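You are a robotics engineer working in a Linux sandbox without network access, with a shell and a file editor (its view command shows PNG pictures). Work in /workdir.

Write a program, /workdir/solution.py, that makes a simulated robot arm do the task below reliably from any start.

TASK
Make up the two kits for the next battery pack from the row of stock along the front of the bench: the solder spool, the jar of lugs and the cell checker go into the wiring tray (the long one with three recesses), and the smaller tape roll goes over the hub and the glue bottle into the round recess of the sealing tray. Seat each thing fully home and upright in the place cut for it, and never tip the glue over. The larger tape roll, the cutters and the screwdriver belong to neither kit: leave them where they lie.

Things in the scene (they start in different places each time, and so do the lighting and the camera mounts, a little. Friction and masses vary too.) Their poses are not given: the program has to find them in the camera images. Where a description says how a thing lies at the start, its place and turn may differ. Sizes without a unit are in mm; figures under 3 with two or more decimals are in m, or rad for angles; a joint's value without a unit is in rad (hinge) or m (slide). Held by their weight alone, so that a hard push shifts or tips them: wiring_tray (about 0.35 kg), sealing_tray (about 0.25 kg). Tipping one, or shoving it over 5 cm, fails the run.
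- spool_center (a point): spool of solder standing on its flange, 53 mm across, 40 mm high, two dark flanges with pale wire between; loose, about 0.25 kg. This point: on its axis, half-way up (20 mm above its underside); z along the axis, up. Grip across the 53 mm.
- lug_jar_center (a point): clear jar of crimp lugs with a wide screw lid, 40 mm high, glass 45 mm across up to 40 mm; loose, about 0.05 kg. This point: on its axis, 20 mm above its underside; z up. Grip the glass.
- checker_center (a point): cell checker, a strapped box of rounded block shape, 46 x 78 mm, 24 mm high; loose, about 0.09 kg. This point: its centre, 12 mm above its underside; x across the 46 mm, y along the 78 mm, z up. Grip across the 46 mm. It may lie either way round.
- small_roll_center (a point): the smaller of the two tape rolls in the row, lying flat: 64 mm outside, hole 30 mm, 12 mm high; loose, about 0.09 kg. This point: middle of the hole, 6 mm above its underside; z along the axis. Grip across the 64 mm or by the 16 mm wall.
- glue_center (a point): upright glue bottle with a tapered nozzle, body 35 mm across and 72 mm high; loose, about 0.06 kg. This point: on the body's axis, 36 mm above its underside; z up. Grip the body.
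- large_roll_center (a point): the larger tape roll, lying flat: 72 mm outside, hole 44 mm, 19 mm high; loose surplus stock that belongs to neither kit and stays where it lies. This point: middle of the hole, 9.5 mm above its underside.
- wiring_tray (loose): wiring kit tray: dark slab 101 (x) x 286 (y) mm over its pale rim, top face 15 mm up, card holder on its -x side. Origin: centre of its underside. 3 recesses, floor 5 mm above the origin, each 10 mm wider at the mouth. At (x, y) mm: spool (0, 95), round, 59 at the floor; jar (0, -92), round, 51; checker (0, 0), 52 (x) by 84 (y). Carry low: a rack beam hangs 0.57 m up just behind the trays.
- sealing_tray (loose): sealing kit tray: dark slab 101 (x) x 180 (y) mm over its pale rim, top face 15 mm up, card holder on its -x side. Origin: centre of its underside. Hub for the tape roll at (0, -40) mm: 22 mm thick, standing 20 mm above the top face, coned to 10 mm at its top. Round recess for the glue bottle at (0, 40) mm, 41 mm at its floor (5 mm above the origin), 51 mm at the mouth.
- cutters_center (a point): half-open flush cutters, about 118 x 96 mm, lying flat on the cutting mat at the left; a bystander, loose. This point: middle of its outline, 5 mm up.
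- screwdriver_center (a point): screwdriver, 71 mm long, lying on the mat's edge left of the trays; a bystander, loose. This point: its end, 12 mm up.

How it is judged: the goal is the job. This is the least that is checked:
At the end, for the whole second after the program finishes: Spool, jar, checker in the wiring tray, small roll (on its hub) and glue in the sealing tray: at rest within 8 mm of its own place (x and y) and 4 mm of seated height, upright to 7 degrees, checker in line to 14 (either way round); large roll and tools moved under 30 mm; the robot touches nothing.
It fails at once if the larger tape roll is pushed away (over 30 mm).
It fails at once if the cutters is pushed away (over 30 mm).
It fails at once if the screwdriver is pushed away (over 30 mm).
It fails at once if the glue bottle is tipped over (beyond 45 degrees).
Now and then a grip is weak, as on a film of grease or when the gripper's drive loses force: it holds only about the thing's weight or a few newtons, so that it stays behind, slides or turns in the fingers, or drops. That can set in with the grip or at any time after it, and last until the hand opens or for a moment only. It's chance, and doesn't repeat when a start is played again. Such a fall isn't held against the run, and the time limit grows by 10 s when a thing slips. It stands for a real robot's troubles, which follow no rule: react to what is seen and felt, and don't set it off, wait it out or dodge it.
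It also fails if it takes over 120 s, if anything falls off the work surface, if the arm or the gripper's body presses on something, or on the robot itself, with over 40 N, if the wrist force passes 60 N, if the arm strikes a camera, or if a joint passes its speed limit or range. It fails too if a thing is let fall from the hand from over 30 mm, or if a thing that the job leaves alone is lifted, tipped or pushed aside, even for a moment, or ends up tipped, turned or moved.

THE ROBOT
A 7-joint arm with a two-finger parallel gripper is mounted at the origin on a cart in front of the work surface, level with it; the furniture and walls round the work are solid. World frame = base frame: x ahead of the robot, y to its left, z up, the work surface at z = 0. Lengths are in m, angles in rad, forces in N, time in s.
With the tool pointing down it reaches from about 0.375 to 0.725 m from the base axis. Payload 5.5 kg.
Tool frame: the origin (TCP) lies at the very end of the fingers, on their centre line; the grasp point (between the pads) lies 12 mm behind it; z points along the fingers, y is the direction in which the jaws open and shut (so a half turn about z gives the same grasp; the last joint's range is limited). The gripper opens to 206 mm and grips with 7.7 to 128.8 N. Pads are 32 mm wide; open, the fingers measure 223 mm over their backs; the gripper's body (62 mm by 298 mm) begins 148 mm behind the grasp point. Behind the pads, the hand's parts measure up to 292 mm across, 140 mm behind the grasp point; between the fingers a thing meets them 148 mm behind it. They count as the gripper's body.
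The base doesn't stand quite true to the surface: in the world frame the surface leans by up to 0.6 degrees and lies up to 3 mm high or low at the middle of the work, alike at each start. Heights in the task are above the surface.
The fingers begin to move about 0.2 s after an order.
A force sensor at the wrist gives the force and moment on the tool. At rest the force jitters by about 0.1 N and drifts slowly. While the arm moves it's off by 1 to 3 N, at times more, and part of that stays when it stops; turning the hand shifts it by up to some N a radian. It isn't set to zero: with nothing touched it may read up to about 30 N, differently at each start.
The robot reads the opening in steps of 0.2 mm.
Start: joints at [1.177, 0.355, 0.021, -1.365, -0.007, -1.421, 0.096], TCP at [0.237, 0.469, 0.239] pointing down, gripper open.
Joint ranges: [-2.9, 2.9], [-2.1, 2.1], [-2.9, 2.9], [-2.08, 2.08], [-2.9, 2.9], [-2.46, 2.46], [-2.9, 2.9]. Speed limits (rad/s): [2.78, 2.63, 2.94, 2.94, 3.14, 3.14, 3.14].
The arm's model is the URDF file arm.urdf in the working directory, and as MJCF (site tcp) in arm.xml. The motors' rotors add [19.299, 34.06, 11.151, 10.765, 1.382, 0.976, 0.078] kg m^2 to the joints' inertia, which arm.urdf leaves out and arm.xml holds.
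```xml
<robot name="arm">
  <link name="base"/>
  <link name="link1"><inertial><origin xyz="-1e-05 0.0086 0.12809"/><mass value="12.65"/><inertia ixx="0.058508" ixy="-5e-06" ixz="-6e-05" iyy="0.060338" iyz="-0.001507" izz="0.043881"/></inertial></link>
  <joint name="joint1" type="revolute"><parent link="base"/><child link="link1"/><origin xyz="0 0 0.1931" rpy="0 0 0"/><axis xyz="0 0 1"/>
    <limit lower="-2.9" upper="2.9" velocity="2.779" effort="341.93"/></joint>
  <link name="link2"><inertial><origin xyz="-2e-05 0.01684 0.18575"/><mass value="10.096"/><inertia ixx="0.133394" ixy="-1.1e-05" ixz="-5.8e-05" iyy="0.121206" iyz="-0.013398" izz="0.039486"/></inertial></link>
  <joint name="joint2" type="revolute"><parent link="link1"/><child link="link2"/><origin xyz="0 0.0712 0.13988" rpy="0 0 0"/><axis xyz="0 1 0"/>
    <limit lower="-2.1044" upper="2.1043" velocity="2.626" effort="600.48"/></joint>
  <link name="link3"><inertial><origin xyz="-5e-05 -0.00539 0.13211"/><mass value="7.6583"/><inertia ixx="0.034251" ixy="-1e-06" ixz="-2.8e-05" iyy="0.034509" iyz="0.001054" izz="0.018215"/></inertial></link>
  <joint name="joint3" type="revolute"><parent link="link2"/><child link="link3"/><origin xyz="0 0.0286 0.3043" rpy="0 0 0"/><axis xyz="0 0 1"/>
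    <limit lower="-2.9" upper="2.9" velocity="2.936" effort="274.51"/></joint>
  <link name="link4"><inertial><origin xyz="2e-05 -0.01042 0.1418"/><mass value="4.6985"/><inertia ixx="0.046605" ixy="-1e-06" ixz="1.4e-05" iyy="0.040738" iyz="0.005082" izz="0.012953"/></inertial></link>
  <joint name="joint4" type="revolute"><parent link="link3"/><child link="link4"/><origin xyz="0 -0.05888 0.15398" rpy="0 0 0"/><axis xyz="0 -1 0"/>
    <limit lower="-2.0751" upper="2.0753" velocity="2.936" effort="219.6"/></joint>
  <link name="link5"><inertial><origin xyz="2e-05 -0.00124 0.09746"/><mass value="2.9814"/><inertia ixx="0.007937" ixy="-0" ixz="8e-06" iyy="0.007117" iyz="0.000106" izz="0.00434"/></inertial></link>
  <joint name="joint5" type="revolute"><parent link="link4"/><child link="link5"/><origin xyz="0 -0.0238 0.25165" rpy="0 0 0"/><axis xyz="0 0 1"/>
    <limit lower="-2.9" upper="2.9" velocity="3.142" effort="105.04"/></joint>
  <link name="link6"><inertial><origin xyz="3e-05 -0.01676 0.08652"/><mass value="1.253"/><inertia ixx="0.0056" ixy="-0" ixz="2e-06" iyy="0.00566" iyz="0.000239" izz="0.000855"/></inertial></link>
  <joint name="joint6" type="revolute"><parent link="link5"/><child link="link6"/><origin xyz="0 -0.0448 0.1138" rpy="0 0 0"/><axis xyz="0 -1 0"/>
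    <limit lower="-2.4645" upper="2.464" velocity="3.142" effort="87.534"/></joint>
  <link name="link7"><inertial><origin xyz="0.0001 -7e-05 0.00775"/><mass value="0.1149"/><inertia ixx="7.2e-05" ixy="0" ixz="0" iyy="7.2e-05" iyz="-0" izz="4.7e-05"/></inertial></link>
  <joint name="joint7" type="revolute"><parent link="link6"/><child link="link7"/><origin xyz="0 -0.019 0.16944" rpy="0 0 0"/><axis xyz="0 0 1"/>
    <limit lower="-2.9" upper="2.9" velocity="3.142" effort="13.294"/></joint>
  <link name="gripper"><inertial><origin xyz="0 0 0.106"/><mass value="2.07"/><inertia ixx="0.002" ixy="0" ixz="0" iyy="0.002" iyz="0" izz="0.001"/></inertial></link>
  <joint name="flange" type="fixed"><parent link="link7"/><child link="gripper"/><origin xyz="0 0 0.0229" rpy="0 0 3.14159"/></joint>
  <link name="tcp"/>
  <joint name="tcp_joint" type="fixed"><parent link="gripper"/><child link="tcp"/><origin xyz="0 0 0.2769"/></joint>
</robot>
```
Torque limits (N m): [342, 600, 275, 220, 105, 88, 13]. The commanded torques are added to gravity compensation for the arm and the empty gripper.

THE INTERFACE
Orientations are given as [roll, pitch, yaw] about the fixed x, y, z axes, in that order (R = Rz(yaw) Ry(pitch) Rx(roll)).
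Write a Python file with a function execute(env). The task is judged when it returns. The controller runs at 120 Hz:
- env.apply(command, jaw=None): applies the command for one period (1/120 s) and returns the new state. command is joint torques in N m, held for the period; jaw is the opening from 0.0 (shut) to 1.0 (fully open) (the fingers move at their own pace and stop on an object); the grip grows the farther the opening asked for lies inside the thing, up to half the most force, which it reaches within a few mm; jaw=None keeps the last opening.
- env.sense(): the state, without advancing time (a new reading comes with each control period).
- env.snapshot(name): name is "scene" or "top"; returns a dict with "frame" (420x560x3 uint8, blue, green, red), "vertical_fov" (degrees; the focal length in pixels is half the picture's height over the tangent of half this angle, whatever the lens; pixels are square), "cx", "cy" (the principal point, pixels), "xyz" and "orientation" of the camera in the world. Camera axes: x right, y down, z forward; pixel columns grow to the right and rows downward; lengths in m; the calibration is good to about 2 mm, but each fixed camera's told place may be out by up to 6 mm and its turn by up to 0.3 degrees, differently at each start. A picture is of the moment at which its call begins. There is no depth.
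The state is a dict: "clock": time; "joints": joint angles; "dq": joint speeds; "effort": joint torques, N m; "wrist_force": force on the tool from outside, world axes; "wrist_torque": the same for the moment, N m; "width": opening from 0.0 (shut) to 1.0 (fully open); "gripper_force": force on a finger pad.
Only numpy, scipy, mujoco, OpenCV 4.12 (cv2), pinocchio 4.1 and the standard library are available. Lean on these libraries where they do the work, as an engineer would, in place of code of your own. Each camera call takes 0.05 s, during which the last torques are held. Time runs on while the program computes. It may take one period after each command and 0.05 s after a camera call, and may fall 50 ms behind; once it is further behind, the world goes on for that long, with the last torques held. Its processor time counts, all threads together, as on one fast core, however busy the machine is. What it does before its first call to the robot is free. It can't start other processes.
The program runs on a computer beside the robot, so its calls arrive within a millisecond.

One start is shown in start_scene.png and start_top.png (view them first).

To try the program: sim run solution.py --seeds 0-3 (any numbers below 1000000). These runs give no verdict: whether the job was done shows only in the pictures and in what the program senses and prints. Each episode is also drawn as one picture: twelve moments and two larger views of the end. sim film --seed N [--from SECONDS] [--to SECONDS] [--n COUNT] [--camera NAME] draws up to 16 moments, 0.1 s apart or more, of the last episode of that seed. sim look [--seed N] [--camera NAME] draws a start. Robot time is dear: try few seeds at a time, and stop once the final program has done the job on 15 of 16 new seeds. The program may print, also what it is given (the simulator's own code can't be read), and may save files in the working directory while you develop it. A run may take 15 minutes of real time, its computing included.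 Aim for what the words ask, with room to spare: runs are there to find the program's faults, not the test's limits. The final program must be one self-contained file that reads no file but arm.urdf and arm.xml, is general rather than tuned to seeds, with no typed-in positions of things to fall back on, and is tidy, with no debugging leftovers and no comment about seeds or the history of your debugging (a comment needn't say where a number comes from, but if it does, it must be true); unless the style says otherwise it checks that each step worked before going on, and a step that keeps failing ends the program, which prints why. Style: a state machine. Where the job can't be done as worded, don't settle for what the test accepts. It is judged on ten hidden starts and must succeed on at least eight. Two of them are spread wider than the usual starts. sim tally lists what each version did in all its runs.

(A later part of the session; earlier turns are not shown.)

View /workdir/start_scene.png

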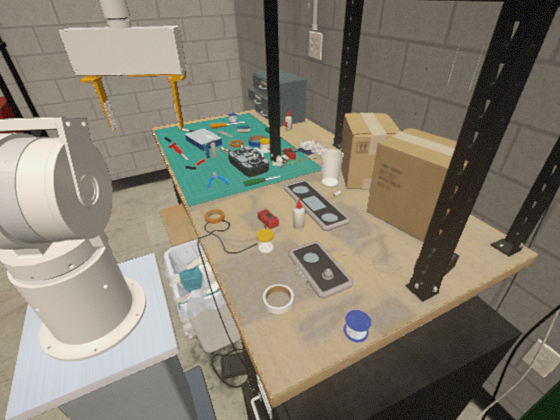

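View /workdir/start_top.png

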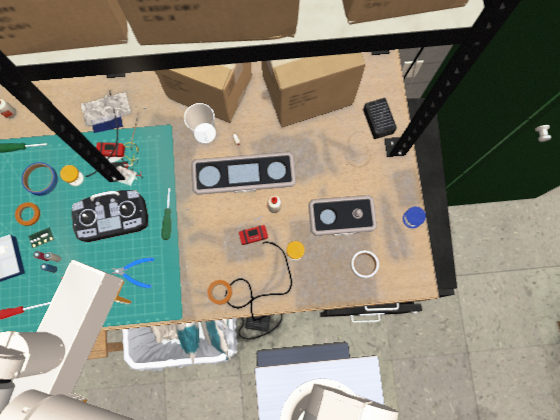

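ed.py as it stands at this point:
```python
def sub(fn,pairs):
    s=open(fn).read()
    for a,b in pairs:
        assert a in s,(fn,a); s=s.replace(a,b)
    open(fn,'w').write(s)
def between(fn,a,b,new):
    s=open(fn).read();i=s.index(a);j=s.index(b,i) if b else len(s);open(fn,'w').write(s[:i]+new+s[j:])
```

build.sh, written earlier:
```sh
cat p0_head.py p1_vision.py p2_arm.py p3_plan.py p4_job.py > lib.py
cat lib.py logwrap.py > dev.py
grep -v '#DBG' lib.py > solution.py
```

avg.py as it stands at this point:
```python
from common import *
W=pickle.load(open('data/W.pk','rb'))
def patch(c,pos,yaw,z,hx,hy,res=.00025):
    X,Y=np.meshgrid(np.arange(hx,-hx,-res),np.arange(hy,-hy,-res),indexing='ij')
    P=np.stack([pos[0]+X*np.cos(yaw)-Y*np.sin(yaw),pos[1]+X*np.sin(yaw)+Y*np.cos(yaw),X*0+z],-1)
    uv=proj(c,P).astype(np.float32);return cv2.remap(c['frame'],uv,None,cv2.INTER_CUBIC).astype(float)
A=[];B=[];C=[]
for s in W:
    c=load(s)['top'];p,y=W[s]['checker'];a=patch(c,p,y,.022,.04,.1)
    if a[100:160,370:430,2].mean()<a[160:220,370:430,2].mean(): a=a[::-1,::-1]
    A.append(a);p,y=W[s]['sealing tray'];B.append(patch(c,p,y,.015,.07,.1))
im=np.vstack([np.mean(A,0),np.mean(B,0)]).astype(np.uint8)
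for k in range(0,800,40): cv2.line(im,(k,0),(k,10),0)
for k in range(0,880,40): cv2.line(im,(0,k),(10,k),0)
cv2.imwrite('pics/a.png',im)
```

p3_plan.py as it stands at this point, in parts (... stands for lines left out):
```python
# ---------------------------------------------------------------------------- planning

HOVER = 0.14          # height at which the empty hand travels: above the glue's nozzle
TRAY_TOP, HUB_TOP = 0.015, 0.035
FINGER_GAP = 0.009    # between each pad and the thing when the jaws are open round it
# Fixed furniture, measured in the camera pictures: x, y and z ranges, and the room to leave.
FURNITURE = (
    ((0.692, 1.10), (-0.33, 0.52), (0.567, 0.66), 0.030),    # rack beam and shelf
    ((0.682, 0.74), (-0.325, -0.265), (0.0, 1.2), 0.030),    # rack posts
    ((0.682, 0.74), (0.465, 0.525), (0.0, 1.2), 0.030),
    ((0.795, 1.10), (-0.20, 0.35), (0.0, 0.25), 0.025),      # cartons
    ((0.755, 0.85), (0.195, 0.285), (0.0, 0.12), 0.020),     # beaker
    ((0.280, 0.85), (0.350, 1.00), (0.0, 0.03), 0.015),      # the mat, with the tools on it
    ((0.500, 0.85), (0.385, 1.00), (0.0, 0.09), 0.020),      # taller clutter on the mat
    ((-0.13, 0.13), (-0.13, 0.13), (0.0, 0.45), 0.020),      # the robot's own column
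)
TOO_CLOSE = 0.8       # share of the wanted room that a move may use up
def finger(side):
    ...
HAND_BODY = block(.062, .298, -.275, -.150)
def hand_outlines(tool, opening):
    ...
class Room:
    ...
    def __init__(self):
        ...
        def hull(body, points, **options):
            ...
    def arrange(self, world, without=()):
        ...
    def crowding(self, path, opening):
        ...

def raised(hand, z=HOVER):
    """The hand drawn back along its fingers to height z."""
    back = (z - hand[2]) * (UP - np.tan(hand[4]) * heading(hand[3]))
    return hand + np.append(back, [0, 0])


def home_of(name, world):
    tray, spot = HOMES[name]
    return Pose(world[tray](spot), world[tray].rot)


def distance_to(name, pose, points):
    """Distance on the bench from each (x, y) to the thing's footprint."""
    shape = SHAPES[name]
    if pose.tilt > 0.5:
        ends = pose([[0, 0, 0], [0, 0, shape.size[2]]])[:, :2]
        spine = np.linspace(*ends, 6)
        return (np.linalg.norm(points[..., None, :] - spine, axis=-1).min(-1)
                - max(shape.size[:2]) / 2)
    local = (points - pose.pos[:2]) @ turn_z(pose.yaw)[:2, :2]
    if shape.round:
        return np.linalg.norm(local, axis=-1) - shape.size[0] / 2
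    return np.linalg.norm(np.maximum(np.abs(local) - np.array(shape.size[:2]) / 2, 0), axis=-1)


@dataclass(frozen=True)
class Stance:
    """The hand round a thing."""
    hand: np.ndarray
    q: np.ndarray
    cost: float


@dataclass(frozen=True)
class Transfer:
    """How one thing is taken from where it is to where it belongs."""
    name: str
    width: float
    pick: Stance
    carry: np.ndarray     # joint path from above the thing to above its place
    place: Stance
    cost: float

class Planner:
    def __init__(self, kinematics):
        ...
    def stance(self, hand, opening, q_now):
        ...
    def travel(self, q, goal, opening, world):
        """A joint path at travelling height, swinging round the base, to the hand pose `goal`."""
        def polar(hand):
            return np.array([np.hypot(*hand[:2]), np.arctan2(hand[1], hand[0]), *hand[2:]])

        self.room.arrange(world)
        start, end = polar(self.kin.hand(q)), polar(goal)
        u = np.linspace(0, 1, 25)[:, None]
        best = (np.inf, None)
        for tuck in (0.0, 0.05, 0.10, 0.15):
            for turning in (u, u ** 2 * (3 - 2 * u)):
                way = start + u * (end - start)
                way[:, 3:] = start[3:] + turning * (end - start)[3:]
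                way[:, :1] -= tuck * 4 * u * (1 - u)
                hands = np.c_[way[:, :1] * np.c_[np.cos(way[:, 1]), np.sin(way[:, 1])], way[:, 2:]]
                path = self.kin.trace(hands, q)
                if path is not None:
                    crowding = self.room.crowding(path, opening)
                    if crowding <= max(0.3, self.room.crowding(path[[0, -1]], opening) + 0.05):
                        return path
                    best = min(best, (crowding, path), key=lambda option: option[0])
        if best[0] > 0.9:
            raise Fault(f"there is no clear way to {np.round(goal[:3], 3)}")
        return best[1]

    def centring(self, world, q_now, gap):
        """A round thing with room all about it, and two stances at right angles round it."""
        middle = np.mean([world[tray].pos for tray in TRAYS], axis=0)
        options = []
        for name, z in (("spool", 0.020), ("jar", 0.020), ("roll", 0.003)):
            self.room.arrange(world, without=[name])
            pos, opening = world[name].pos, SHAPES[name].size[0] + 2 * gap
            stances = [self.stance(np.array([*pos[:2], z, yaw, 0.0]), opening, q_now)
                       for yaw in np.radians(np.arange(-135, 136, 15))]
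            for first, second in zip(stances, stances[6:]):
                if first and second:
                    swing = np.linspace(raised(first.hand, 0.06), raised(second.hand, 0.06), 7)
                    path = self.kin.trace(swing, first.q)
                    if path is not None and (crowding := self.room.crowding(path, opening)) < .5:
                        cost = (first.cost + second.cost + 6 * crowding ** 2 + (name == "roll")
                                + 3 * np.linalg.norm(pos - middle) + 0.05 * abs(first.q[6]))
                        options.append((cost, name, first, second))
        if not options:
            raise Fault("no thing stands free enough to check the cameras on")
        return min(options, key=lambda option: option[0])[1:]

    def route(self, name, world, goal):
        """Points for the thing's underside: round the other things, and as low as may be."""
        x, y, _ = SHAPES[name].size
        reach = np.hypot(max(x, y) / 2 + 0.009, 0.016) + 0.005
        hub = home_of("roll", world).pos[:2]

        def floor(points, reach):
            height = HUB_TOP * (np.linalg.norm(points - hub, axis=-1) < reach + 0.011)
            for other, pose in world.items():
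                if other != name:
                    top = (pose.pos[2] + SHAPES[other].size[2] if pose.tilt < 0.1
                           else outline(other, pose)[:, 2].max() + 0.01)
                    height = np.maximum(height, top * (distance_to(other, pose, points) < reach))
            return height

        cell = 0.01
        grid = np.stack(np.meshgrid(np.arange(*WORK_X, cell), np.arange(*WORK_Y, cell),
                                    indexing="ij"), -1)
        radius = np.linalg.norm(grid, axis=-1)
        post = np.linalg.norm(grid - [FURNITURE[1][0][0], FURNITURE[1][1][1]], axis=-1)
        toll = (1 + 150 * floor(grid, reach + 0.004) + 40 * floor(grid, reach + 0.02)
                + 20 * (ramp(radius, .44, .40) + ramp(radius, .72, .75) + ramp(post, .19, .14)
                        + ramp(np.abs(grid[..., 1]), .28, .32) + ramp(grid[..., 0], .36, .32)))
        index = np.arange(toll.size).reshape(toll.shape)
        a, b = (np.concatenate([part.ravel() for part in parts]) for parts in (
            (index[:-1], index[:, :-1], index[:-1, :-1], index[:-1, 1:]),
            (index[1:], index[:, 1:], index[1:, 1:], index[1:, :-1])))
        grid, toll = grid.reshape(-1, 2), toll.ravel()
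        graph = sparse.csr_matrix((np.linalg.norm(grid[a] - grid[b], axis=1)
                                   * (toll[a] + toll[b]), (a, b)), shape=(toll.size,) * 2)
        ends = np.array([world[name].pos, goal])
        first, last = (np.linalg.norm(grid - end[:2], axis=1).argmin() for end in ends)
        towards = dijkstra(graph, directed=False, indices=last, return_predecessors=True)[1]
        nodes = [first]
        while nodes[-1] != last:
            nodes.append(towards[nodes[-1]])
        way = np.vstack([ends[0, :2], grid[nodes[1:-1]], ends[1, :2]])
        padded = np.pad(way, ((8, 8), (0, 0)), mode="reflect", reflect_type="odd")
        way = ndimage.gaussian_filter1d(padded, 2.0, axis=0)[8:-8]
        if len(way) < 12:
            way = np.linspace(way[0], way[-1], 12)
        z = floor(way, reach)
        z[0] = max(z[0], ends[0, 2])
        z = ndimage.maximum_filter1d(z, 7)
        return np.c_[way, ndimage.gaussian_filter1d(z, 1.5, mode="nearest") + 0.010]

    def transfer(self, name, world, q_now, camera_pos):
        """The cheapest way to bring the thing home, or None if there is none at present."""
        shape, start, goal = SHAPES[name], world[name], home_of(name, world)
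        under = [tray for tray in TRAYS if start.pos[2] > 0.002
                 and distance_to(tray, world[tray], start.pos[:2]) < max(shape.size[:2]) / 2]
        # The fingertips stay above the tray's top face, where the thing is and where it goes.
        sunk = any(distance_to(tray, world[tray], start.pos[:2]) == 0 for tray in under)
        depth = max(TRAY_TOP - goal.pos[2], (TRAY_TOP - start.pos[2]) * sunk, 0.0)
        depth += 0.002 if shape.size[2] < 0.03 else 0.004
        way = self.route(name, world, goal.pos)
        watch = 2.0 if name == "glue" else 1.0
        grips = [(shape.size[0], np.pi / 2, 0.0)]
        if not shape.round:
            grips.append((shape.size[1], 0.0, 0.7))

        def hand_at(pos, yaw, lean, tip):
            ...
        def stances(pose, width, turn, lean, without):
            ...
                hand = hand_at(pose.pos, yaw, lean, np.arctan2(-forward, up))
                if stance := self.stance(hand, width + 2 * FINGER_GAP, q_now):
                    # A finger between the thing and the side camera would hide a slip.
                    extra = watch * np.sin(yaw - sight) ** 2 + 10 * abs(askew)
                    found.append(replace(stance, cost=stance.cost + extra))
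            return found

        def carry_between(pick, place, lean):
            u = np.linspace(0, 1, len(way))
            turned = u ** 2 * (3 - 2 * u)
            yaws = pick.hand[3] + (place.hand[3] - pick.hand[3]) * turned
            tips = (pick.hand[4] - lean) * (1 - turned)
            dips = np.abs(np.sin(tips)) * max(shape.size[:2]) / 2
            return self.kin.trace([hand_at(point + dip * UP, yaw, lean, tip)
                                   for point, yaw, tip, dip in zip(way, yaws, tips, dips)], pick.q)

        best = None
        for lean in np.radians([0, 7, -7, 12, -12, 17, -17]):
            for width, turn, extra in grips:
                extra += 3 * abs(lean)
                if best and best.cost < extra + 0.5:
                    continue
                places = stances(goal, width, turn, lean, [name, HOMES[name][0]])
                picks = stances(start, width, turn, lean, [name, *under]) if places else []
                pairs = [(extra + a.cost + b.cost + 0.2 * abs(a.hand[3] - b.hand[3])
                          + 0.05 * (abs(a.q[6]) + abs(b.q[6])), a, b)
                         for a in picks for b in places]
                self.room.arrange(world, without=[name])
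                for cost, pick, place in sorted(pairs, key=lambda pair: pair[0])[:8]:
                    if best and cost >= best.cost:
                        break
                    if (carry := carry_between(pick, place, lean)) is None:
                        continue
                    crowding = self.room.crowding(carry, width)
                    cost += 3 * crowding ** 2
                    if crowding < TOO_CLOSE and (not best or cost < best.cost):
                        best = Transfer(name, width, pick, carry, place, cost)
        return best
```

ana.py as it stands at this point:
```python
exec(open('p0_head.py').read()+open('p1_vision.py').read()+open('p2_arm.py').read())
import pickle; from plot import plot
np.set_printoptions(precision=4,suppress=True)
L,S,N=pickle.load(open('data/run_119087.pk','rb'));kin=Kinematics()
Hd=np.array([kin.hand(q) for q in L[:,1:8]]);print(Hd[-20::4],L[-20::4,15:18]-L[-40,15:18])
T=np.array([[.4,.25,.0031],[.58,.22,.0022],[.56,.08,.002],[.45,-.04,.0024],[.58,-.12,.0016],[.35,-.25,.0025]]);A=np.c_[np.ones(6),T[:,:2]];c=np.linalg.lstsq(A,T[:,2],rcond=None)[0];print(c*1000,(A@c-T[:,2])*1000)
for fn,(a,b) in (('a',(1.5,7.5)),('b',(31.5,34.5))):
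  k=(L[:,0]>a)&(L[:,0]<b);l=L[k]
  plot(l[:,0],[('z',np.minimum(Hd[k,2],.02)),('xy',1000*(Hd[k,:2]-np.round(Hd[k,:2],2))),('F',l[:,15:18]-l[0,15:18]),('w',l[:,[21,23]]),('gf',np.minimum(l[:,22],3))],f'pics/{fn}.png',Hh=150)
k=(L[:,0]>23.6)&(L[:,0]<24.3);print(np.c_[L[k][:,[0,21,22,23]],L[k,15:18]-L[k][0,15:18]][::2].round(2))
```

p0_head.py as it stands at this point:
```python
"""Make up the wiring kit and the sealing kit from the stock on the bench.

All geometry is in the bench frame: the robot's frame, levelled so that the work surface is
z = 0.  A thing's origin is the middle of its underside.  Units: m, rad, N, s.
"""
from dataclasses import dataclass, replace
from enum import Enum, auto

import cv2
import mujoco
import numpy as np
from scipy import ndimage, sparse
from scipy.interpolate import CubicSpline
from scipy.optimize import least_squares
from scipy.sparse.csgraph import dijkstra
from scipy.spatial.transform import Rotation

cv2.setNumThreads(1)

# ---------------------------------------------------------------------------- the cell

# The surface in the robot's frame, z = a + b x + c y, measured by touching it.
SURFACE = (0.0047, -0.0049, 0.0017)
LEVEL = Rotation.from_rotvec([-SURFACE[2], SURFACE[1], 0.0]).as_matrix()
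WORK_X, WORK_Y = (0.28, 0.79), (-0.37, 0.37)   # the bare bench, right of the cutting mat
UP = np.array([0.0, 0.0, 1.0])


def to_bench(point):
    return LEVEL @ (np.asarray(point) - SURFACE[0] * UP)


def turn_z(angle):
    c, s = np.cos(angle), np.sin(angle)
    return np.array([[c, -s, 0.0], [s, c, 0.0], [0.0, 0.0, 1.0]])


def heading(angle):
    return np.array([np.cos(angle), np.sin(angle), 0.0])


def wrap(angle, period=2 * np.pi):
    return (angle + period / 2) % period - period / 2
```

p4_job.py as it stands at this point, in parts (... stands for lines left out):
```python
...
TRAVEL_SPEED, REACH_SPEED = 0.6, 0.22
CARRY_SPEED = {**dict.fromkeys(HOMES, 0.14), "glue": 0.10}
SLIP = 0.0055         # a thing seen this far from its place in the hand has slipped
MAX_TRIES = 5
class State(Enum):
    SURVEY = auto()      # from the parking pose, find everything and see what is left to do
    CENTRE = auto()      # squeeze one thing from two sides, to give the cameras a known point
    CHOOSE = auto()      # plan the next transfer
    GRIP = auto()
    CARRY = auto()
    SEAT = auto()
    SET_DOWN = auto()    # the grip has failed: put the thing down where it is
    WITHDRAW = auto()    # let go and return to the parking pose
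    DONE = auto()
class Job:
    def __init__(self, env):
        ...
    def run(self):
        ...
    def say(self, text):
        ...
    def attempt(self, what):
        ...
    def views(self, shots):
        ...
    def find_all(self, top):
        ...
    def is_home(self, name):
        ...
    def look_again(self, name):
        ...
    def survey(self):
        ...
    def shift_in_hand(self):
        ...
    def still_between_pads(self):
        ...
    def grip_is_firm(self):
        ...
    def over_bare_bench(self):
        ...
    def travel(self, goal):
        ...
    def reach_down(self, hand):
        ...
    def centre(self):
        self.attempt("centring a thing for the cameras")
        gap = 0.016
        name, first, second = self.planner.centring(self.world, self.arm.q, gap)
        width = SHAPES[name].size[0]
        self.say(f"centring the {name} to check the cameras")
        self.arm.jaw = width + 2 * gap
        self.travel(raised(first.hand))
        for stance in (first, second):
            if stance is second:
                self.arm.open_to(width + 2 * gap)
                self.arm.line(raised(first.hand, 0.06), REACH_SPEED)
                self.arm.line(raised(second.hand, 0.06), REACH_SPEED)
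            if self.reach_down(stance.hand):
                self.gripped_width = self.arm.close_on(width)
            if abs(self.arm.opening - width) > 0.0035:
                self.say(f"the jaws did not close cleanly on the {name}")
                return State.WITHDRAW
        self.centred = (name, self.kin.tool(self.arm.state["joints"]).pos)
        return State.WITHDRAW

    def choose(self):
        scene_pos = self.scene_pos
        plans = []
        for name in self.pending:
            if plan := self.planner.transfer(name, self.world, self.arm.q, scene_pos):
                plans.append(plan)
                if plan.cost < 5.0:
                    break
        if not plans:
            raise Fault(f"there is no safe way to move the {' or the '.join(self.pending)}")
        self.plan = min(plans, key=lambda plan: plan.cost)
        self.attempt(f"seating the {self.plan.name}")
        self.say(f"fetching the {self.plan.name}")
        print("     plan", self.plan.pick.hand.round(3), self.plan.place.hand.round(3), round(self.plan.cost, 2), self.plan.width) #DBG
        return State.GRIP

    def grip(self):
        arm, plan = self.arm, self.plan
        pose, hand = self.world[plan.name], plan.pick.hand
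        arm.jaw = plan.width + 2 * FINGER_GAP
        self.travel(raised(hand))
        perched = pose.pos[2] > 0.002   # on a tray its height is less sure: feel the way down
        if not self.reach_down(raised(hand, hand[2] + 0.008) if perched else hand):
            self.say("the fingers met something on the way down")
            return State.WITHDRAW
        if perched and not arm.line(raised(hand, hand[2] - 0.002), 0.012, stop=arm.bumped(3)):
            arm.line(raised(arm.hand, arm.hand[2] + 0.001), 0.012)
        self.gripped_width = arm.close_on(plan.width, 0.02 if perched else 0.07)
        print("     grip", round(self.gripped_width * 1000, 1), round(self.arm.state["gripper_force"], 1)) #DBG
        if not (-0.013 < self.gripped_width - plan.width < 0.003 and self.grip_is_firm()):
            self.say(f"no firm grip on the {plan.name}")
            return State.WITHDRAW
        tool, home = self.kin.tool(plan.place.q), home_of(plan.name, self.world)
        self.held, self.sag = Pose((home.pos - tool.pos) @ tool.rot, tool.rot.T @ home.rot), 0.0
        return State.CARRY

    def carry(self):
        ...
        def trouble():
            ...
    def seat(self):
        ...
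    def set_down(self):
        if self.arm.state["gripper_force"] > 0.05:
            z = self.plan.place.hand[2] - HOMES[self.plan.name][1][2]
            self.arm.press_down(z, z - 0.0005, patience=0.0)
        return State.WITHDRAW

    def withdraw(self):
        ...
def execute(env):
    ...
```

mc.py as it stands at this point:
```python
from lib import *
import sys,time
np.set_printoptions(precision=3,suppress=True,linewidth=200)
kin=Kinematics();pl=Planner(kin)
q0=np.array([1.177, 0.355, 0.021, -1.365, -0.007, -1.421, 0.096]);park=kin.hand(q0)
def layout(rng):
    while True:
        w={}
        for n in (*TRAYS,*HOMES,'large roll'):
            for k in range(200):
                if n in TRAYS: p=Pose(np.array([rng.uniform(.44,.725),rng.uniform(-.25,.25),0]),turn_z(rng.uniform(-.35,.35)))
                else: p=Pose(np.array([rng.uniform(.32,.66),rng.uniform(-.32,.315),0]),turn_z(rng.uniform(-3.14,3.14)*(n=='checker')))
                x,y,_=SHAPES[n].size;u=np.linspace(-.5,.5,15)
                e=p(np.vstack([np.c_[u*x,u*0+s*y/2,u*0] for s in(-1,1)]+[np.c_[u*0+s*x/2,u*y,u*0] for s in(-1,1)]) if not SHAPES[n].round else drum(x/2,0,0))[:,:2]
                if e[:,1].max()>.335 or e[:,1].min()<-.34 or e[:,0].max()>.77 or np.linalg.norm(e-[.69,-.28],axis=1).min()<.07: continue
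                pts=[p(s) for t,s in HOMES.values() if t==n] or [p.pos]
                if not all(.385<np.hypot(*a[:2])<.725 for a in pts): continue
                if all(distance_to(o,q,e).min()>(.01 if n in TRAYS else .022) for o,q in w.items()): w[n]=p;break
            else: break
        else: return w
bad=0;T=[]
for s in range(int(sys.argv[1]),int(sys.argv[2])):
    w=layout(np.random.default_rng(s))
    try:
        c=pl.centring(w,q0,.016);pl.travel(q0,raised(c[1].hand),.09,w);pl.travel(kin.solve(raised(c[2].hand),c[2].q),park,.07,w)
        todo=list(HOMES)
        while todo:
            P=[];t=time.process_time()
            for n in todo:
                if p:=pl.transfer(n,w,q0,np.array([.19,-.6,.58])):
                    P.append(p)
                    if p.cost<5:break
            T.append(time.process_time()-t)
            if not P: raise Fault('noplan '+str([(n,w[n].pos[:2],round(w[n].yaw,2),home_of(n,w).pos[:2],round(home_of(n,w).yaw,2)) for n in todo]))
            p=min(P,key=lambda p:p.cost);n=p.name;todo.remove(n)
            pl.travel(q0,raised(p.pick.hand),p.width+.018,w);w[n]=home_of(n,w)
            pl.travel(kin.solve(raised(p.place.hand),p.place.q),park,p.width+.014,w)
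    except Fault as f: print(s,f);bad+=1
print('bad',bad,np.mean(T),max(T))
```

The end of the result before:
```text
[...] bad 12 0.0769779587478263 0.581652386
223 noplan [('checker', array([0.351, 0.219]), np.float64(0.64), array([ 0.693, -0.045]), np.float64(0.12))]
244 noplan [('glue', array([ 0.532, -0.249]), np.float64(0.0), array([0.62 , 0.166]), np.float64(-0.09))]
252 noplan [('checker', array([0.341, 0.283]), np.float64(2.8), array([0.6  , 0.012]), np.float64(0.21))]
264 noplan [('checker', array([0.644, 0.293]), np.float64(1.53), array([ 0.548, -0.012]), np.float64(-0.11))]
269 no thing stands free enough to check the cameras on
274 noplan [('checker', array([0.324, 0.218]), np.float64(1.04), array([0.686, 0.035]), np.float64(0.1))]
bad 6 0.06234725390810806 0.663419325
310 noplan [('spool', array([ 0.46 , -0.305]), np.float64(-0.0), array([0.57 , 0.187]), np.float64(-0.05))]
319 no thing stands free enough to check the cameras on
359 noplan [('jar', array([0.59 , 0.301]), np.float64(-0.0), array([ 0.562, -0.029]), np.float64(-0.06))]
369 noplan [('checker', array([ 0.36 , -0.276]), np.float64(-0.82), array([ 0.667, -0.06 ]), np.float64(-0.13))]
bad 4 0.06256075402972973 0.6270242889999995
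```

```bash
cd /workdir; cat > dg.py <<'E'
import sys;sys.argv=['',0,0]
src=open('mc.py').read().split('bad=0')[0];exec(src)
ims=[]
for s,n in ((3,'jar'),(43,'checker'),(45,'jar'),(68,'spool'),(109,'spool'),(115,'checker'),(121,'jar'),(130,'spool'),(169,'checker'),(223,'checker'),(244,'glue'),(252,'checker'),(264,'checker'),(274,'checker'),(310,'spool'),(17,None),(31,None),(37,None),(112,None),(117,None)):
    w=layout(np.random.default_rng(s));im=np.full((280,400,3),255,np.uint8);px=lambda P:np.c_[(0.4-P[:,1])*500,(.82-P[:,0])*500].astype(np.int32)
    if n:
        for o in HOMES:
            if o!=n and not(s==68 and o=='checker'): w[o]=home_of(o,w)
    for o,p in w.items(): cv2.polylines(im,[cv2.convexHull(px(outline(o,p)))],True,(0,0,255) if o==n else (0,0,0));cv2.putText(im,o[:2],px(p.pos[None])[0],0,.4,0)
    cv2.rectangle(im,*px(np.array([[.682,-.265],[.74,-.325]])),0,-1);cv2.putText(im,str(s),(3,12),0,.5,0)
    if n:
        way=pl.route(n,w,home_of(n,w).pos)
        for a,z in zip(px(way),way[:,2]): cv2.circle(im,a,int(z*60)+1,(255,0,0))
    ims.append(im)
cv2.imwrite('pics/a.png',np.vstack([np.hstack(ims[i:i+4]) for i in range(0,20,4)]))
E
python3 dg.py
```

View /workdir/pics/a.png

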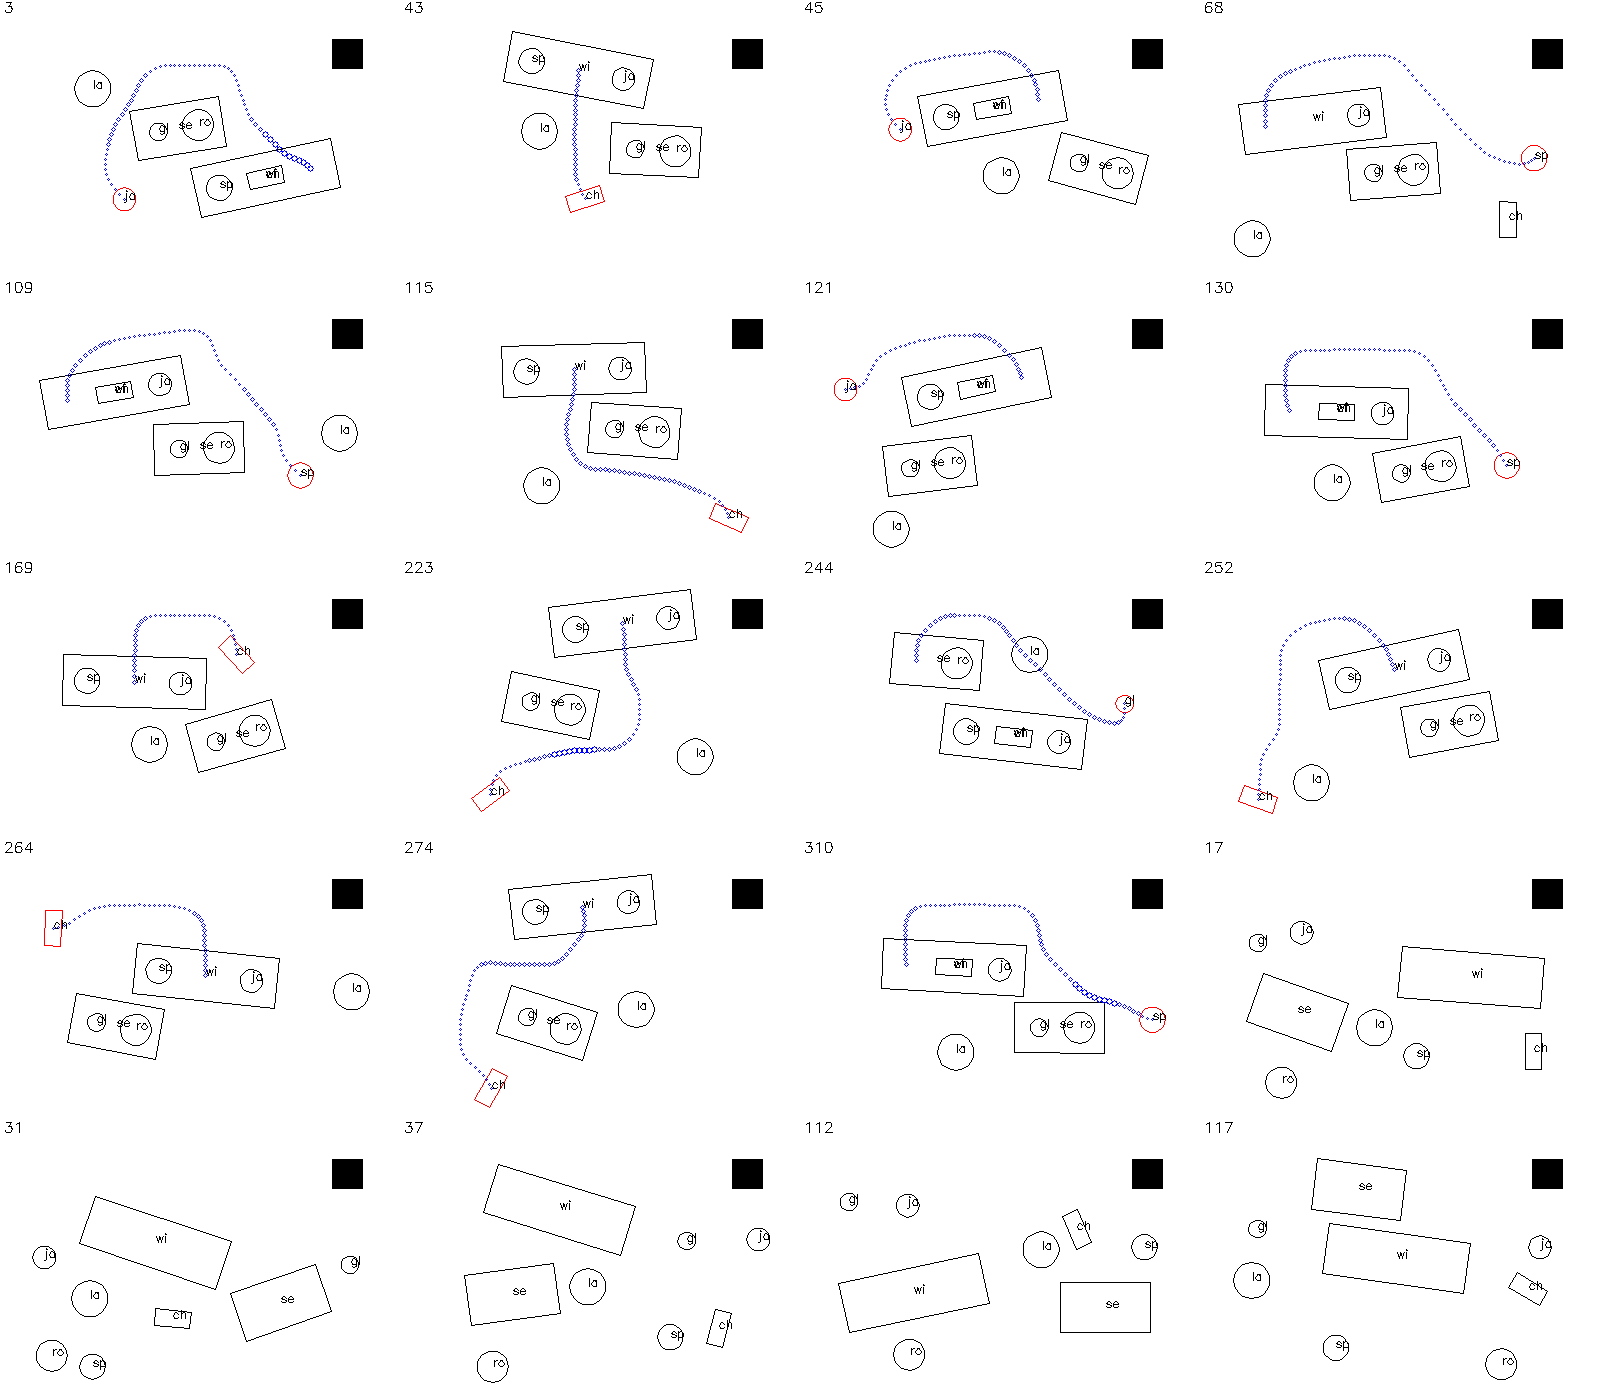

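```bash
cd /workdir; python3 - <<'E'
from ed import *
sub('p3_plan.py',[
("def home_of(",'''def turnings(count):
    """Ways to spread the hand's turn along a path: evenly, late, or early."""
    u = np.linspace(0, 1, count)
    return [v ** 2 * (3 - 2 * v) for v in (u, ramp(u, 0.45, 1.0), ramp(u, 0.0, 0.55))]


def home_of('''),
("""            for turning in (u, u ** 2 * (3 - 2 * u)):
                way = start + u * (end - start)
                way[:, 3:] = start[3:] + turning * (end - start)[3:]
""","""            for turning in (u, *turnings(len(u))):
                way = start + u * (end - start)
                way[:, 3:] = start[3:] + np.outer(turning, (end - start)[3:])
"""),
("def route(self, name, world, goal):","def route(self, name, world, goal, detour):"),
('''and as low as may be."""''','''and as low as may be.

        `detour` weighs going round a thing against going over it.
        """'''),
("toll = (1 + 150 * floor(grid, reach + 0.004) + 40 * floor(grid, reach + 0.02)\n                + 20 * (ramp(radius, .44, .40) + ramp(radius, .72, .75) + ramp(post, .19, .14)\n                        + ramp(np.abs(grid[..., 1]), .28, .32) + ramp(grid[..., 0], .36, .32)))",
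"""cramped = (ramp(radius, .46, .40) + ramp(radius, .68, .74) + ramp(post, .19, .14)
                   + ramp(grid[..., 0], .61, .68) + ramp(grid[..., 0], .36, .32)
                   + ramp(np.abs(grid[..., 1]), .28, .32))
        toll = 1 + 20 * cramped + detour * (150 * floor(grid, reach + 0.004)
                                            + 40 * floor(grid, reach + 0.02))"""),
("def transfer(self, name, world, q_now, camera_pos):","def transfer(self, name, world, q_now, camera_pos, thorough=False):"),
('''or None if there is none at present."""''','''or None if there is none at present.

        A thorough search takes a more direct route and tries more ways to turn the hand on it.
        """'''),
("way = self.route(name, world, goal.pos)","way = self.route(name, world, goal.pos, detour=0.1 if thorough else 1.0)"),
("""        def carry_between(pick, place, lean):
            u = np.linspace(0, 1, len(way))
            turned = u ** 2 * (3 - 2 * u)
""","""        def carry_between(pick, place, lean, turned):
"""),
("""                for cost, pick, place in sorted(pairs, key=lambda pair: pair[0])[:8]:
""","""                for (cost, pick, place), turned in product(
                        sorted(pairs, key=lambda pair: pair[0])[:8],
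                        turnings(len(way))[:3 if thorough else 1]):
"""),
("carry_between(pick, place, lean))","carry_between(pick, place, lean, turned))"),
("""        for name, z in (("spool", 0.020), ("jar", 0.020), ("roll", 0.003)):
""","""        for lean, (name, z, dislike) in product(np.radians([0, 10, -10]), (
                ("spool", .020, 0), ("jar", .020, 0), ("roll", .005, 1), ("glue", .020, 2))):
            if lean and options:
                break
"""),
("z, yaw, 0.0]), opening, q_now)\n                       for yaw in np.radians(np.arange(-135, 136, 15))]","z, yaw, lean]), opening, q_now)\n                       for yaw in np.radians(np.arange(-180, 181, 15))]"),
("swing = np.linspace(raised(first.hand, 0.06), raised(second.hand, 0.06), 7)","swing = np.linspace(raised(first.hand, SWING), raised(second.hand, SWING), 7)"),
('+ (name == "roll")','+ dislike'),
("TRAY_TOP, HUB_TOP =","SWING = 0.06          # height at which it turns between two squeezes of the same thing\nTRAY_TOP, HUB_TOP ="),
])
sub('p0_head.py',[("from enum import Enum, auto\n","from enum import Enum, auto\nfrom itertools import product\n")])
sub('p4_job.py',[(", 0.06), REACH",", SWING), REACH"),("""        scene_pos = self.scene_pos
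        plans = []
        for name in self.pending:
            if plan := self.planner.transfer(name, self.world, self.arm.q, scene_pos):
                plans.append(plan)
                if plan.cost < 5.0:
                    break
        if not plans:
""","""        plan = self.planner.next_transfer(self.pending, self.world, self.arm.q, self.scene_pos)
        if plan is None:
"""),("self.plan = min(plans, key=lambda plan: plan.cost)","self.plan = plan")])
open('p3_plan.py','a').write('''    def next_transfer(self, names, world, q_now, camera_pos):
        """A transfer for the first thing that has a good one; failing that, the best there is."""
        plans = []
        for thorough, name in product((False, True), names):
            if plan := self.transfer(name, world, q_now, camera_pos, thorough):
                plans.append(plan)
                if plan.cost < 5.0:
                    break
        return min(plans, key=lambda plan: plan.cost, default=None)


''')
s=open('p3_plan.py').read().replace("        return best\n\n\n    def next","        return best\n\n    def next");open('p3_plan.py','w').write(s)
between('mc.py',"            P=[];t","            T.append","            t=time.process_time();p=pl.next_transfer(todo,w,q0,np.array([.19,-.6,.58]));P=[p] if p else []\n")
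E
sh build.sh; for k in 0 1 2 3; do OMP_NUM_THREADS=1 OPENBLAS_NUM_THREADS=1 python3 mc.py ${k}00 ${k}99 > mc$k.txt 2>&1 & done; wait; cat mc?.txt
```

```text
43 noplan [('checker', array([0.422, 0.03 ]), np.float64(-2.82), array([0.679, 0.044]), np.float64(-0.19))]
77 noplan [('checker', array([0.383, 0.159]), np.float64(-2.66), array([0.664, 0.026]), np.float64(-0.18))]
bad 2 0.04414321224242428 0.299564414999999
112 there is no clear way to [0.236 0.469 0.234]
115 noplan [('checker', array([ 0.344, -0.257]), np.float64(-0.41), array([0.64 , 0.052]), np.float64(0.03))]
181 noplan [('checker', array([0.412, 0.045]), np.float64(0.36), array([0.664, 0.045]), np.float64(-0.04))]
bad 3 0.04704025969795909 0.36402723000000137
223 noplan [('checker', array([0.351, 0.219]), np.float64(0.64), array([ 0.693, -0.045]), np.float64(0.12))]
274 noplan [('checker', array([0.324, 0.218]), np.float64(1.04), array([0.686, 0.035]), np.float64(0.1))]
275 there is no clear way to [0.236 0.469 0.234]
276 noplan [('checker', array([ 0.43 , -0.275]), np.float64(-0.59), array([ 0.695, -0.051]), np.float64(0.17))]
bad 4 0.04375355591836739 0.27338344500000034
369 noplan [('checker', array([ 0.36 , -0.276]), np.float64(-0.82), array([ 0.667, -0.06 ]), np.float64(-0.13))]
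bad 1 0.04526679707070709 0.25009017299999936
```

```bash
cd /workdir; python3 - <<'E'
from ed import *
sub('p3_plan.py',[
("""        for tuck in (0.0, 0.05, 0.10, 0.15):
""","""        gentle, prompt = np.sin(np.pi * u), np.sin(np.pi / 2 * ramp(np.abs(u - 0.5), 0.5, 0.25))
        for tuck in (0.0, 0.05 * gentle, 0.10 * gentle, 0.08 * prompt, 0.14 * prompt):
"""),("way[:, :1] -= tuck * 4 * u * (1 - u)","way[:, :1] -= tuck"),
('''"""How one thing is taken from where it is to where it belongs."""
    name: str
''','''"""How one thing is taken from where it is to `goal`."""
    name: str
    goal: Pose
'''),("to above its place","to above the goal"),
("def transfer(self, name, world, q_now, camera_pos, thorough=False):","def transfer(self, name, goal, world, q_now, camera_pos, thorough):"),
("to bring the thing home, or None if there is none at present.","to bring the thing to the goal, or None if there is none."),
("shape, start, goal = SHAPES[name], world[name], home_of(name, world)","shape, start = SHAPES[name], world[name]\n        into = [HOMES[name][0]] if goal.pos[2] > 0.002 else []"),
("max(TRAY_TOP - goal.pos[2], (TRAY_TOP - start.pos[2]) * sunk, 0.0)","max((TRAY_TOP - goal.pos[2]) * len(into), (TRAY_TOP - start.pos[2]) * sunk, 0.0)"),
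("[name, HOMES[name][0]])","[name, *into])"),("Transfer(name, width,","Transfer(name, goal, width,"),
('''failing that, the best there is."""''','''failing that, the best there is.

        If no one grip suits both ends, a thing is first moved to a handier spot on the bench.
        """'''),
("""            if plan := self.transfer(name, world, q_now, camera_pos, thorough):
""","""            if plan := self.transfer(name, home_of(name, world), world, q_now, camera_pos, thorough):
"""),
("""        return min(plans, key=lambda plan: plan.cost, default=None)
""","""        if plans:
            return min(plans, key=lambda plan: plan.cost)
        for name in names:
            if (spot := handy_spot(name, world)) and (
                    plan := self.transfer(name, spot, world, q_now, camera_pos, True)):
                return plan
        return None
"""),
("@dataclass(frozen=True)\nclass Stance",'''def handy_spot(name, world):
    """A pose on the bare bench at a comfortable reach, in line with the thing's tray; or None."""
    spots = np.array([r * heading(a) for r in np.arange(0.46, 0.59, 0.02)
                      for a in np.arange(-0.45, 0.51, 0.05)])
    room = np.min([distance_to(other, pose, spots[:, :2])
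                   for other, pose in world.items() if other != name], axis=0)
    best = (np.minimum(room, 0.09) - 0.1 * np.abs(np.linalg.norm(spots, axis=1) - 0.53)).argmax()
    if room[best] < max(SHAPES[name].size[:2]) / 2 + 0.015:
        return None
    return Pose(spots[best], home_of(name, world).rot)


@dataclass(frozen=True)
class Stance''')])
sub('p4_job.py',[("tool, home = self.kin.tool(plan.place.q), home_of(plan.name, self.world)","tool, goal = self.kin.tool(plan.place.q), plan.goal"),("Pose((home.pos - tool.pos) @ tool.rot, tool.rot.T @ home.rot)","Pose((goal.pos - tool.pos) @ tool.rot, tool.rot.T @ goal.rot)"),
("HOMES[self.plan.name][1][2]","self.plan.goal.pos[2]")])
sub('mc.py',[("n=p.name;todo.remove(n)","n=p.name\n            if p.goal.pos[2]>.002: todo.remove(n)\n            else: print(s,'stage',n,w[n].pos,round(w[n].yaw,2));k+=1\n            if k>2: raise Fault('loop')"),("w[n]=home_of(n,w)","w[n]=p.goal"),("todo=list(HOMES)","todo=list(HOMES);k=0")])
E
sh build.sh; for k in 0 1 2 3; do OMP_NUM_THREADS=1 OPENBLAS_NUM_THREADS=1 python3 mc.py ${k}00 ${k}99 > mc$k.txt 2>&1 & done; wait; cat mc?.txt; cat p4_job.py
```

```text
43 stage checker [0.422 0.03  0.   ] -2.82
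77 stage checker [0.383 0.159 0.   ] -2.66
bad 0 0.04868683749899394 0.3405361789999972
115 stage checker [ 0.344 -0.257  0.   ] -0.41
181 stage checker [0.412 0.045 0.   ] 0.36
bad 0 0.049030839845070485 0.4016260460000005
223 stage checker [0.351 0.219 0.   ] 0.64
274 stage checker [0.324 0.218 0.   ] 1.04
275 there is no clear way to [0.236 0.469 0.234]
276 stage checker [ 0.43  -0.275  0.   ] -0.59
bad 1 0.04602870485192692 0.30694825200000153
369 stage checker [ 0.36  -0.276  0.   ] -0.82
bad 0 0.048230233556451674 0.2852871309999996
# ----------------------------------------------------------------------------- the job

TRAVEL_SPEED, REACH_SPEED = 0.6, 0.22
CARRY_SPEED = {**dict.fromkeys(HOMES, 0.14), "glue": 0.10}
SLIP = 0.0055         # a thing seen this far from its place in the hand has slipped
MAX_TRIES = 5


class State(Enum):
    SURVEY = auto()      # from the parking pose, find everything and see what is left to do
    CENTRE = auto()      # squeeze one thing from two sides, to give the cameras a known point
    CHOOSE = auto()      # plan the next transfer
    GRIP = auto()
    CARRY = auto()
    SEAT = auto()
    SET_DOWN = auto()    # the grip has failed: put the thing down where it is
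    WITHDRAW = auto()    # let go and return to the parking pose
    DONE = auto()


class Job:
    def __init__(self, env):
        self.kin = Kinematics()
        self.planner = Planner(self.kin)
        self.arm = Arm(env, self.kin)
        self.parking = self.arm.hand
        self.corrections = np.zeros((2, 6))   # to the told poses of the top and scene cameras
        self.backdrops = (None, None)
        self.centred = None          # (name, position) of the thing squeezed for calibration
        self.calibrated = False
        self.world = {}              # the pose of each thing and tray
        self.pending = []
        self.plan = None
        self.held = None             # the carried thing's pose in the tool frame
        self.gripped_width = 0.0
        self.sag = 0.0               # how far it has slid down the pads
        self.scene_pos = None
        self.tries = {}

    def run(self):
        steps = {State.SURVEY: self.survey, State.CENTRE: self.centre,
                 State.CHOOSE: self.choose, State.GRIP: self.grip, State.CARRY: self.carry,
                 State.SEAT: self.seat, State.SET_DOWN: self.set_down,
                 State.WITHDRAW: self.withdraw}
        state = State.SURVEY
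        while state is not State.DONE:
            state = steps[state]()
        self.say("both kits are complete")

    def say(self, text):
        print(f"{self.arm.clock:6.1f} s  {text}")

    def attempt(self, what):
        self.tries[what] = self.tries.get(what, 0) + 1
        if self.tries[what] > MAX_TRIES:
            raise Fault(f"{what} keeps failing")

    # Looking

    def views(self, shots):
        return list(map(View, shots, self.corrections, self.backdrops))

    def find_all(self, top):
        """Everything in the picture from above, taken to stand upright; the names not found."""
        missing = []
        for name in SHAPES:
            if name in HOMES:
                guesses = guess_by_colour(top, name)
            elif name in self.world:
                guesses = [self.world[name]]
            else:
                guesses = guess_tray(top, name) if name in TRAYS else guess_large_roll(top)
            score, pose = locate(top, name, guesses, self.world)
            if score > 0.5:
                self.world[name] = pose
            else:
                missing.append(name)
        return missing

    def is_home(self, name):
        shape, pose, home = SHAPES[name], self.world[name], home_of(name, self.world)
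        off = pose(shape.mark * UP) - home(shape.mark * UP)
        twist = 0.0 if shape.round else abs(wrap(pose.yaw - home.yaw, np.pi))
        print("    ", name, np.round(1000 * off, 1), np.degrees([twist, pose.tilt]).round(1)) if np.linalg.norm(off) < .1 and (self.plan is None or name == self.plan.name or np.linalg.norm(off) > .003) else 0 #DBG
        return (np.linalg.norm(off[:2]) < 0.0055 and abs(off[2]) < 0.0035
                and twist < np.radians(9) and pose.tilt < np.radians(5))

    def look_again(self, name):
        self.say(f"the {name} is not to be seen standing: it has fallen over or is hidden")
        self.attempt(f"finding the {name}")
        self.arm.hold(0.2)
        return State.SURVEY

    def survey(self):
        self.arm.rest()
        shots = [self.arm.snapshot(camera) for camera in ("top", "scene")]
        top, scene = self.views(shots)
        self.scene_pos = scene.pos
        if missing := self.find_all(top):
            return self.look_again(missing[0])
        if not self.calibrated:
            known = []
            if self.centred:
                name, pos = self.centred
                mark = self.world[name](SHAPES[name].mark * UP)
                known = [(top.project(mark), mark[2], axis, axis @ pos) for axis in np.eye(3)[:2]]
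            self.corrections = calibrate(top, scene, self.world, known)
            print("     corr", np.round(1000 * np.array(self.corrections), 1).tolist()) #DBG
            top, scene = self.views(shots)
            self.find_all(top)
            if not known:
                return State.CENTRE
            self.calibrated = True
            self.backdrops = [view.without_stock(self.world) for view in (top, scene)]
            top, scene = self.views(shots)
        for name in HOMES:
            if (pose := settle(top, scene, name, self.world)) is None:
                return self.look_again(name)
            self.world[name] = pose
        _E.job = self #DBG
        print("     trays", [(np.round(1000 * self.world[t].pos[:2], 1).tolist(), float(np.degrees(self.world[t].yaw).round(1))) for t in TRAYS]) #DBG
        self.pending = [name for name in HOMES if not self.is_home(name)]
        return State.CHOOSE if self.pending else State.DONE

    def shift_in_hand(self):
        """How the side camera sees the carried thing to have moved in the hand.

        Zero if it is hidden; infinite if it is not there.
        """
        name, tool = self.plan.name, self.kin.tool(self.arm.state["joints"])
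        scene = View(self.arm.snapshot("scene"), self.corrections[1], self.backdrops[1])
        pose = Pose(tool(self.held.pos), tool.rot @ self.held.rot)
        sight = heading(np.arctan2(*(pose.pos - scene.pos)[1::-1]))
        hiding = [points for points in hand_outlines(tool, self.arm.opening)
                  if (points[:, :2] - tool.pos[:2]).dot(sight[:2]).min() < 0.004]
        patch = Patch(scene, name, pose, hiding + blockers_of(scene, name, pose, self.world))
        if patch.match(pose)[1] < 0.3:
            _E.notes.append((self.arm.clock, name, 0, 0, 1, patch.match(pose)[1], 1)) #DBG
            return np.zeros(3)
        axes = np.array([-UP, np.cross(sight, UP)])
        fitted = align([patch], pose, np.pad(axes, ((0, 0), (0, 3))), rounds=4)
        down, aside = axes @ (fitted.pos - pose.pos) #DBG
        _E.notes.append((self.arm.clock, name, down * 1000, aside * 1000, *patch.match(pose), patch.match(fitted)[0])) #DBG
        return fitted.pos - pose.pos if patch.match(fitted)[0] > 0.4 else np.full(3, np.inf)

    def still_between_pads(self):
        return (self.arm.state["gripper_force"] > 0.05
                and abs(self.arm.opening - self.gripped_width) < 0.003)

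    def grip_is_firm(self):
        return self.still_between_pads() and self.arm.state["gripper_force"] > 25

    def over_bare_bench(self):
        name, below = self.plan.name, self.kin.tool(self.arm.q)(self.held.pos)[:2]
        return all(distance_to(other, pose, below) > max(SHAPES[name].size[:2]) / 2
                   for other, pose in self.world.items() if other != name)

    # Moving

    def travel(self, goal):
        path = self.planner.travel(self.arm.q, goal, self.arm.jaw, self.world)
        if not self.arm.follow(path, TRAVEL_SPEED, stop=self.arm.bumped(25)):
            raise Fault("the arm bumped into something")

    def reach_down(self, hand):
        """Bring the open fingers down round a thing; False if they touch anything."""
        bumped = self.arm.bumped(12)
        return self.arm.line(hand, REACH_SPEED,
                             stop=lambda: bumped() or self.arm.state["gripper_force"] > 1)

    def centre(self):
        self.attempt("centring a thing for the cameras")
        gap = 0.016
        name, first, second = self.planner.centring(self.world, self.arm.q, gap)
        width = SHAPES[name].size[0]
        self.say(f"centring the {name} to check the cameras")
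        self.arm.jaw = width + 2 * gap
        self.travel(raised(first.hand))
        for stance in (first, second):
            if stance is second:
                self.arm.open_to(width + 2 * gap)
                self.arm.line(raised(first.hand, SWING), REACH_SPEED)
                self.arm.line(raised(second.hand, SWING), REACH_SPEED)
            if self.reach_down(stance.hand):
                self.gripped_width = self.arm.close_on(width)
            if abs(self.arm.opening - width) > 0.0035:
                self.say(f"the jaws did not close cleanly on the {name}")
                return State.WITHDRAW
        self.centred = (name, self.kin.tool(self.arm.state["joints"]).pos)
        return State.WITHDRAW

    def choose(self):
        plan = self.planner.next_transfer(self.pending, self.world, self.arm.q, self.scene_pos)
        if plan is None:
            raise Fault(f"there is no safe way to move the {' or the '.join(self.pending)}")
        self.plan = plan
        self.attempt(f"seating the {self.plan.name}")
        self.say(f"fetching the {self.plan.name}")
        print("     plan", self.plan.pick.hand.round(3), self.plan.place.hand.round(3), round(self.plan.cost, 2), self.plan.width) #DBG
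        return State.GRIP

    def grip(self):
        arm, plan = self.arm, self.plan
        pose, hand = self.world[plan.name], plan.pick.hand
        arm.jaw = plan.width + 2 * FINGER_GAP
        self.travel(raised(hand))
        perched = pose.pos[2] > 0.002   # on a tray its height is less sure: feel the way down
        if not self.reach_down(raised(hand, hand[2] + 0.008) if perched else hand):
            self.say("the fingers met something on the way down")
            return State.WITHDRAW
        if perched and not arm.line(raised(hand, hand[2] - 0.002), 0.012, stop=arm.bumped(3)):
            arm.line(raised(arm.hand, arm.hand[2] + 0.001), 0.012)
        self.gripped_width = arm.close_on(plan.width, 0.02 if perched else 0.07)
        print("     grip", round(self.gripped_width * 1000, 1), round(self.arm.state["gripper_force"], 1)) #DBG
        if not (-0.013 < self.gripped_width - plan.width < 0.003 and self.grip_is_firm()):
            self.say(f"no firm grip on the {plan.name}")
            return State.WITHDRAW
        tool, goal = self.kin.tool(plan.place.q), plan.goal
        self.held, self.sag = Pose((goal.pos - tool.pos) @ tool.rot, tool.rot.T @ goal.rot), 0.0
        return State.CARRY

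    def carry(self):
        """Carry under watch.  A thing that slips goes down at once if the bench below is bare;
        over a tray's edge it would topple, so there it goes on while it hangs clear."""
        arm, path = self.arm, self.plan.carry
        bumped = arm.bumped(16)

        def trouble():
            nonlocal next_look
            if bumped() or not self.still_between_pads():
                return True
            if not self.grip_is_firm() and (was_firm or self.over_bare_bench()):
                return True
            if arm.clock < next_look:
                return False
            next_look = arm.clock + 0.18
            return np.linalg.norm(self.shift_in_hand()) > SLIP

        arm.line(self.kin.hand(path[0]), 0.05, stop=lambda: not self.still_between_pads())
        while True:
            arm.hold(0.06)
            shift = self.shift_in_hand()
            slid, was_firm = np.linalg.norm(shift) > SLIP, self.grip_is_firm()
            if bumped() or not self.still_between_pads() or np.hypot(*shift[:2]) > 2 * SLIP:
                break
            if np.abs(path[-1] - arm.q).max() < 0.002:
                return State.SEAT
            if (slid or not was_firm) and self.over_bare_bench():
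                break
            ahead = min(np.linalg.norm(path - arm.q, axis=1).argmin() + 2, len(path) - 1)
            path = np.vstack([arm.q, path[ahead:]])
            if slid:
                sag = max(-shift[2], 0.002)
                path = self.kin.trace([self.kin.hand(q) + [0, 0, sag, 0, 0] for q in path], arm.q)
                if (self.sag or path is None
                        or self.planner.room.crowding(path, arm.opening) > TOO_CLOSE):
                    break
                self.say(f"the {self.plan.name} has slid in the hand: carrying it higher")
                self.held = replace(self.held, pos=self.held.pos + shift @ self.kin.tool(arm.q).rot)
                self.sag = sag
                arm.line(self.kin.hand(path[0]), 0.05)
            else:
                next_look = arm.clock + 0.15
                arm.follow(path, CARRY_SPEED[self.plan.name], accel=2.5, stop=trouble)
        self.say(f"the {self.plan.name} has slipped")
        print("     ", round(arm.opening, 4), round(arm.state["gripper_force"], 1), bumped(), np.round(_E.notes[-1][2:], 2), arm.hand.round(3), self.over_bare_bench()) #DBG
        return State.SET_DOWN

    def seat(self):
        z = self.plan.place.hand[2] - 0.0005
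        landed = self.arm.press_down(z + self.sag, z - 0.003, patience=1.0)
        print("     seat", landed, (1000 * (self.kin.hand(self.arm.state["joints"]) - self.plan.place.hand)[:3]).round(2)) #DBG
        if not landed or self.arm.hand[2] > z + self.sag + 0.002:
            self.say(f"the {self.plan.name} did not feel fully home")
        return State.WITHDRAW

    def set_down(self):
        if self.arm.state["gripper_force"] > 0.05:
            z = self.plan.place.hand[2] - self.plan.goal.pos[2]
            self.arm.press_down(z, z - 0.0005, patience=0.0)
        return State.WITHDRAW

    def withdraw(self):
        arm = self.arm
        arm.open_to(max(arm.jaw, self.gripped_width + 0.014))
        self.gripped_width = 0.0
        arm.line(raised(arm.hand), REACH_SPEED, stop=arm.bumped(25))
        self.travel(self.parking)
        arm.hold(0.05)
        return State.SURVEY


def execute(env):
    job = Job(env)
    try:
        job.run()
    except Fault as fault:
        job.say(f"stopped: {fault}")
    job.arm.rest()
```

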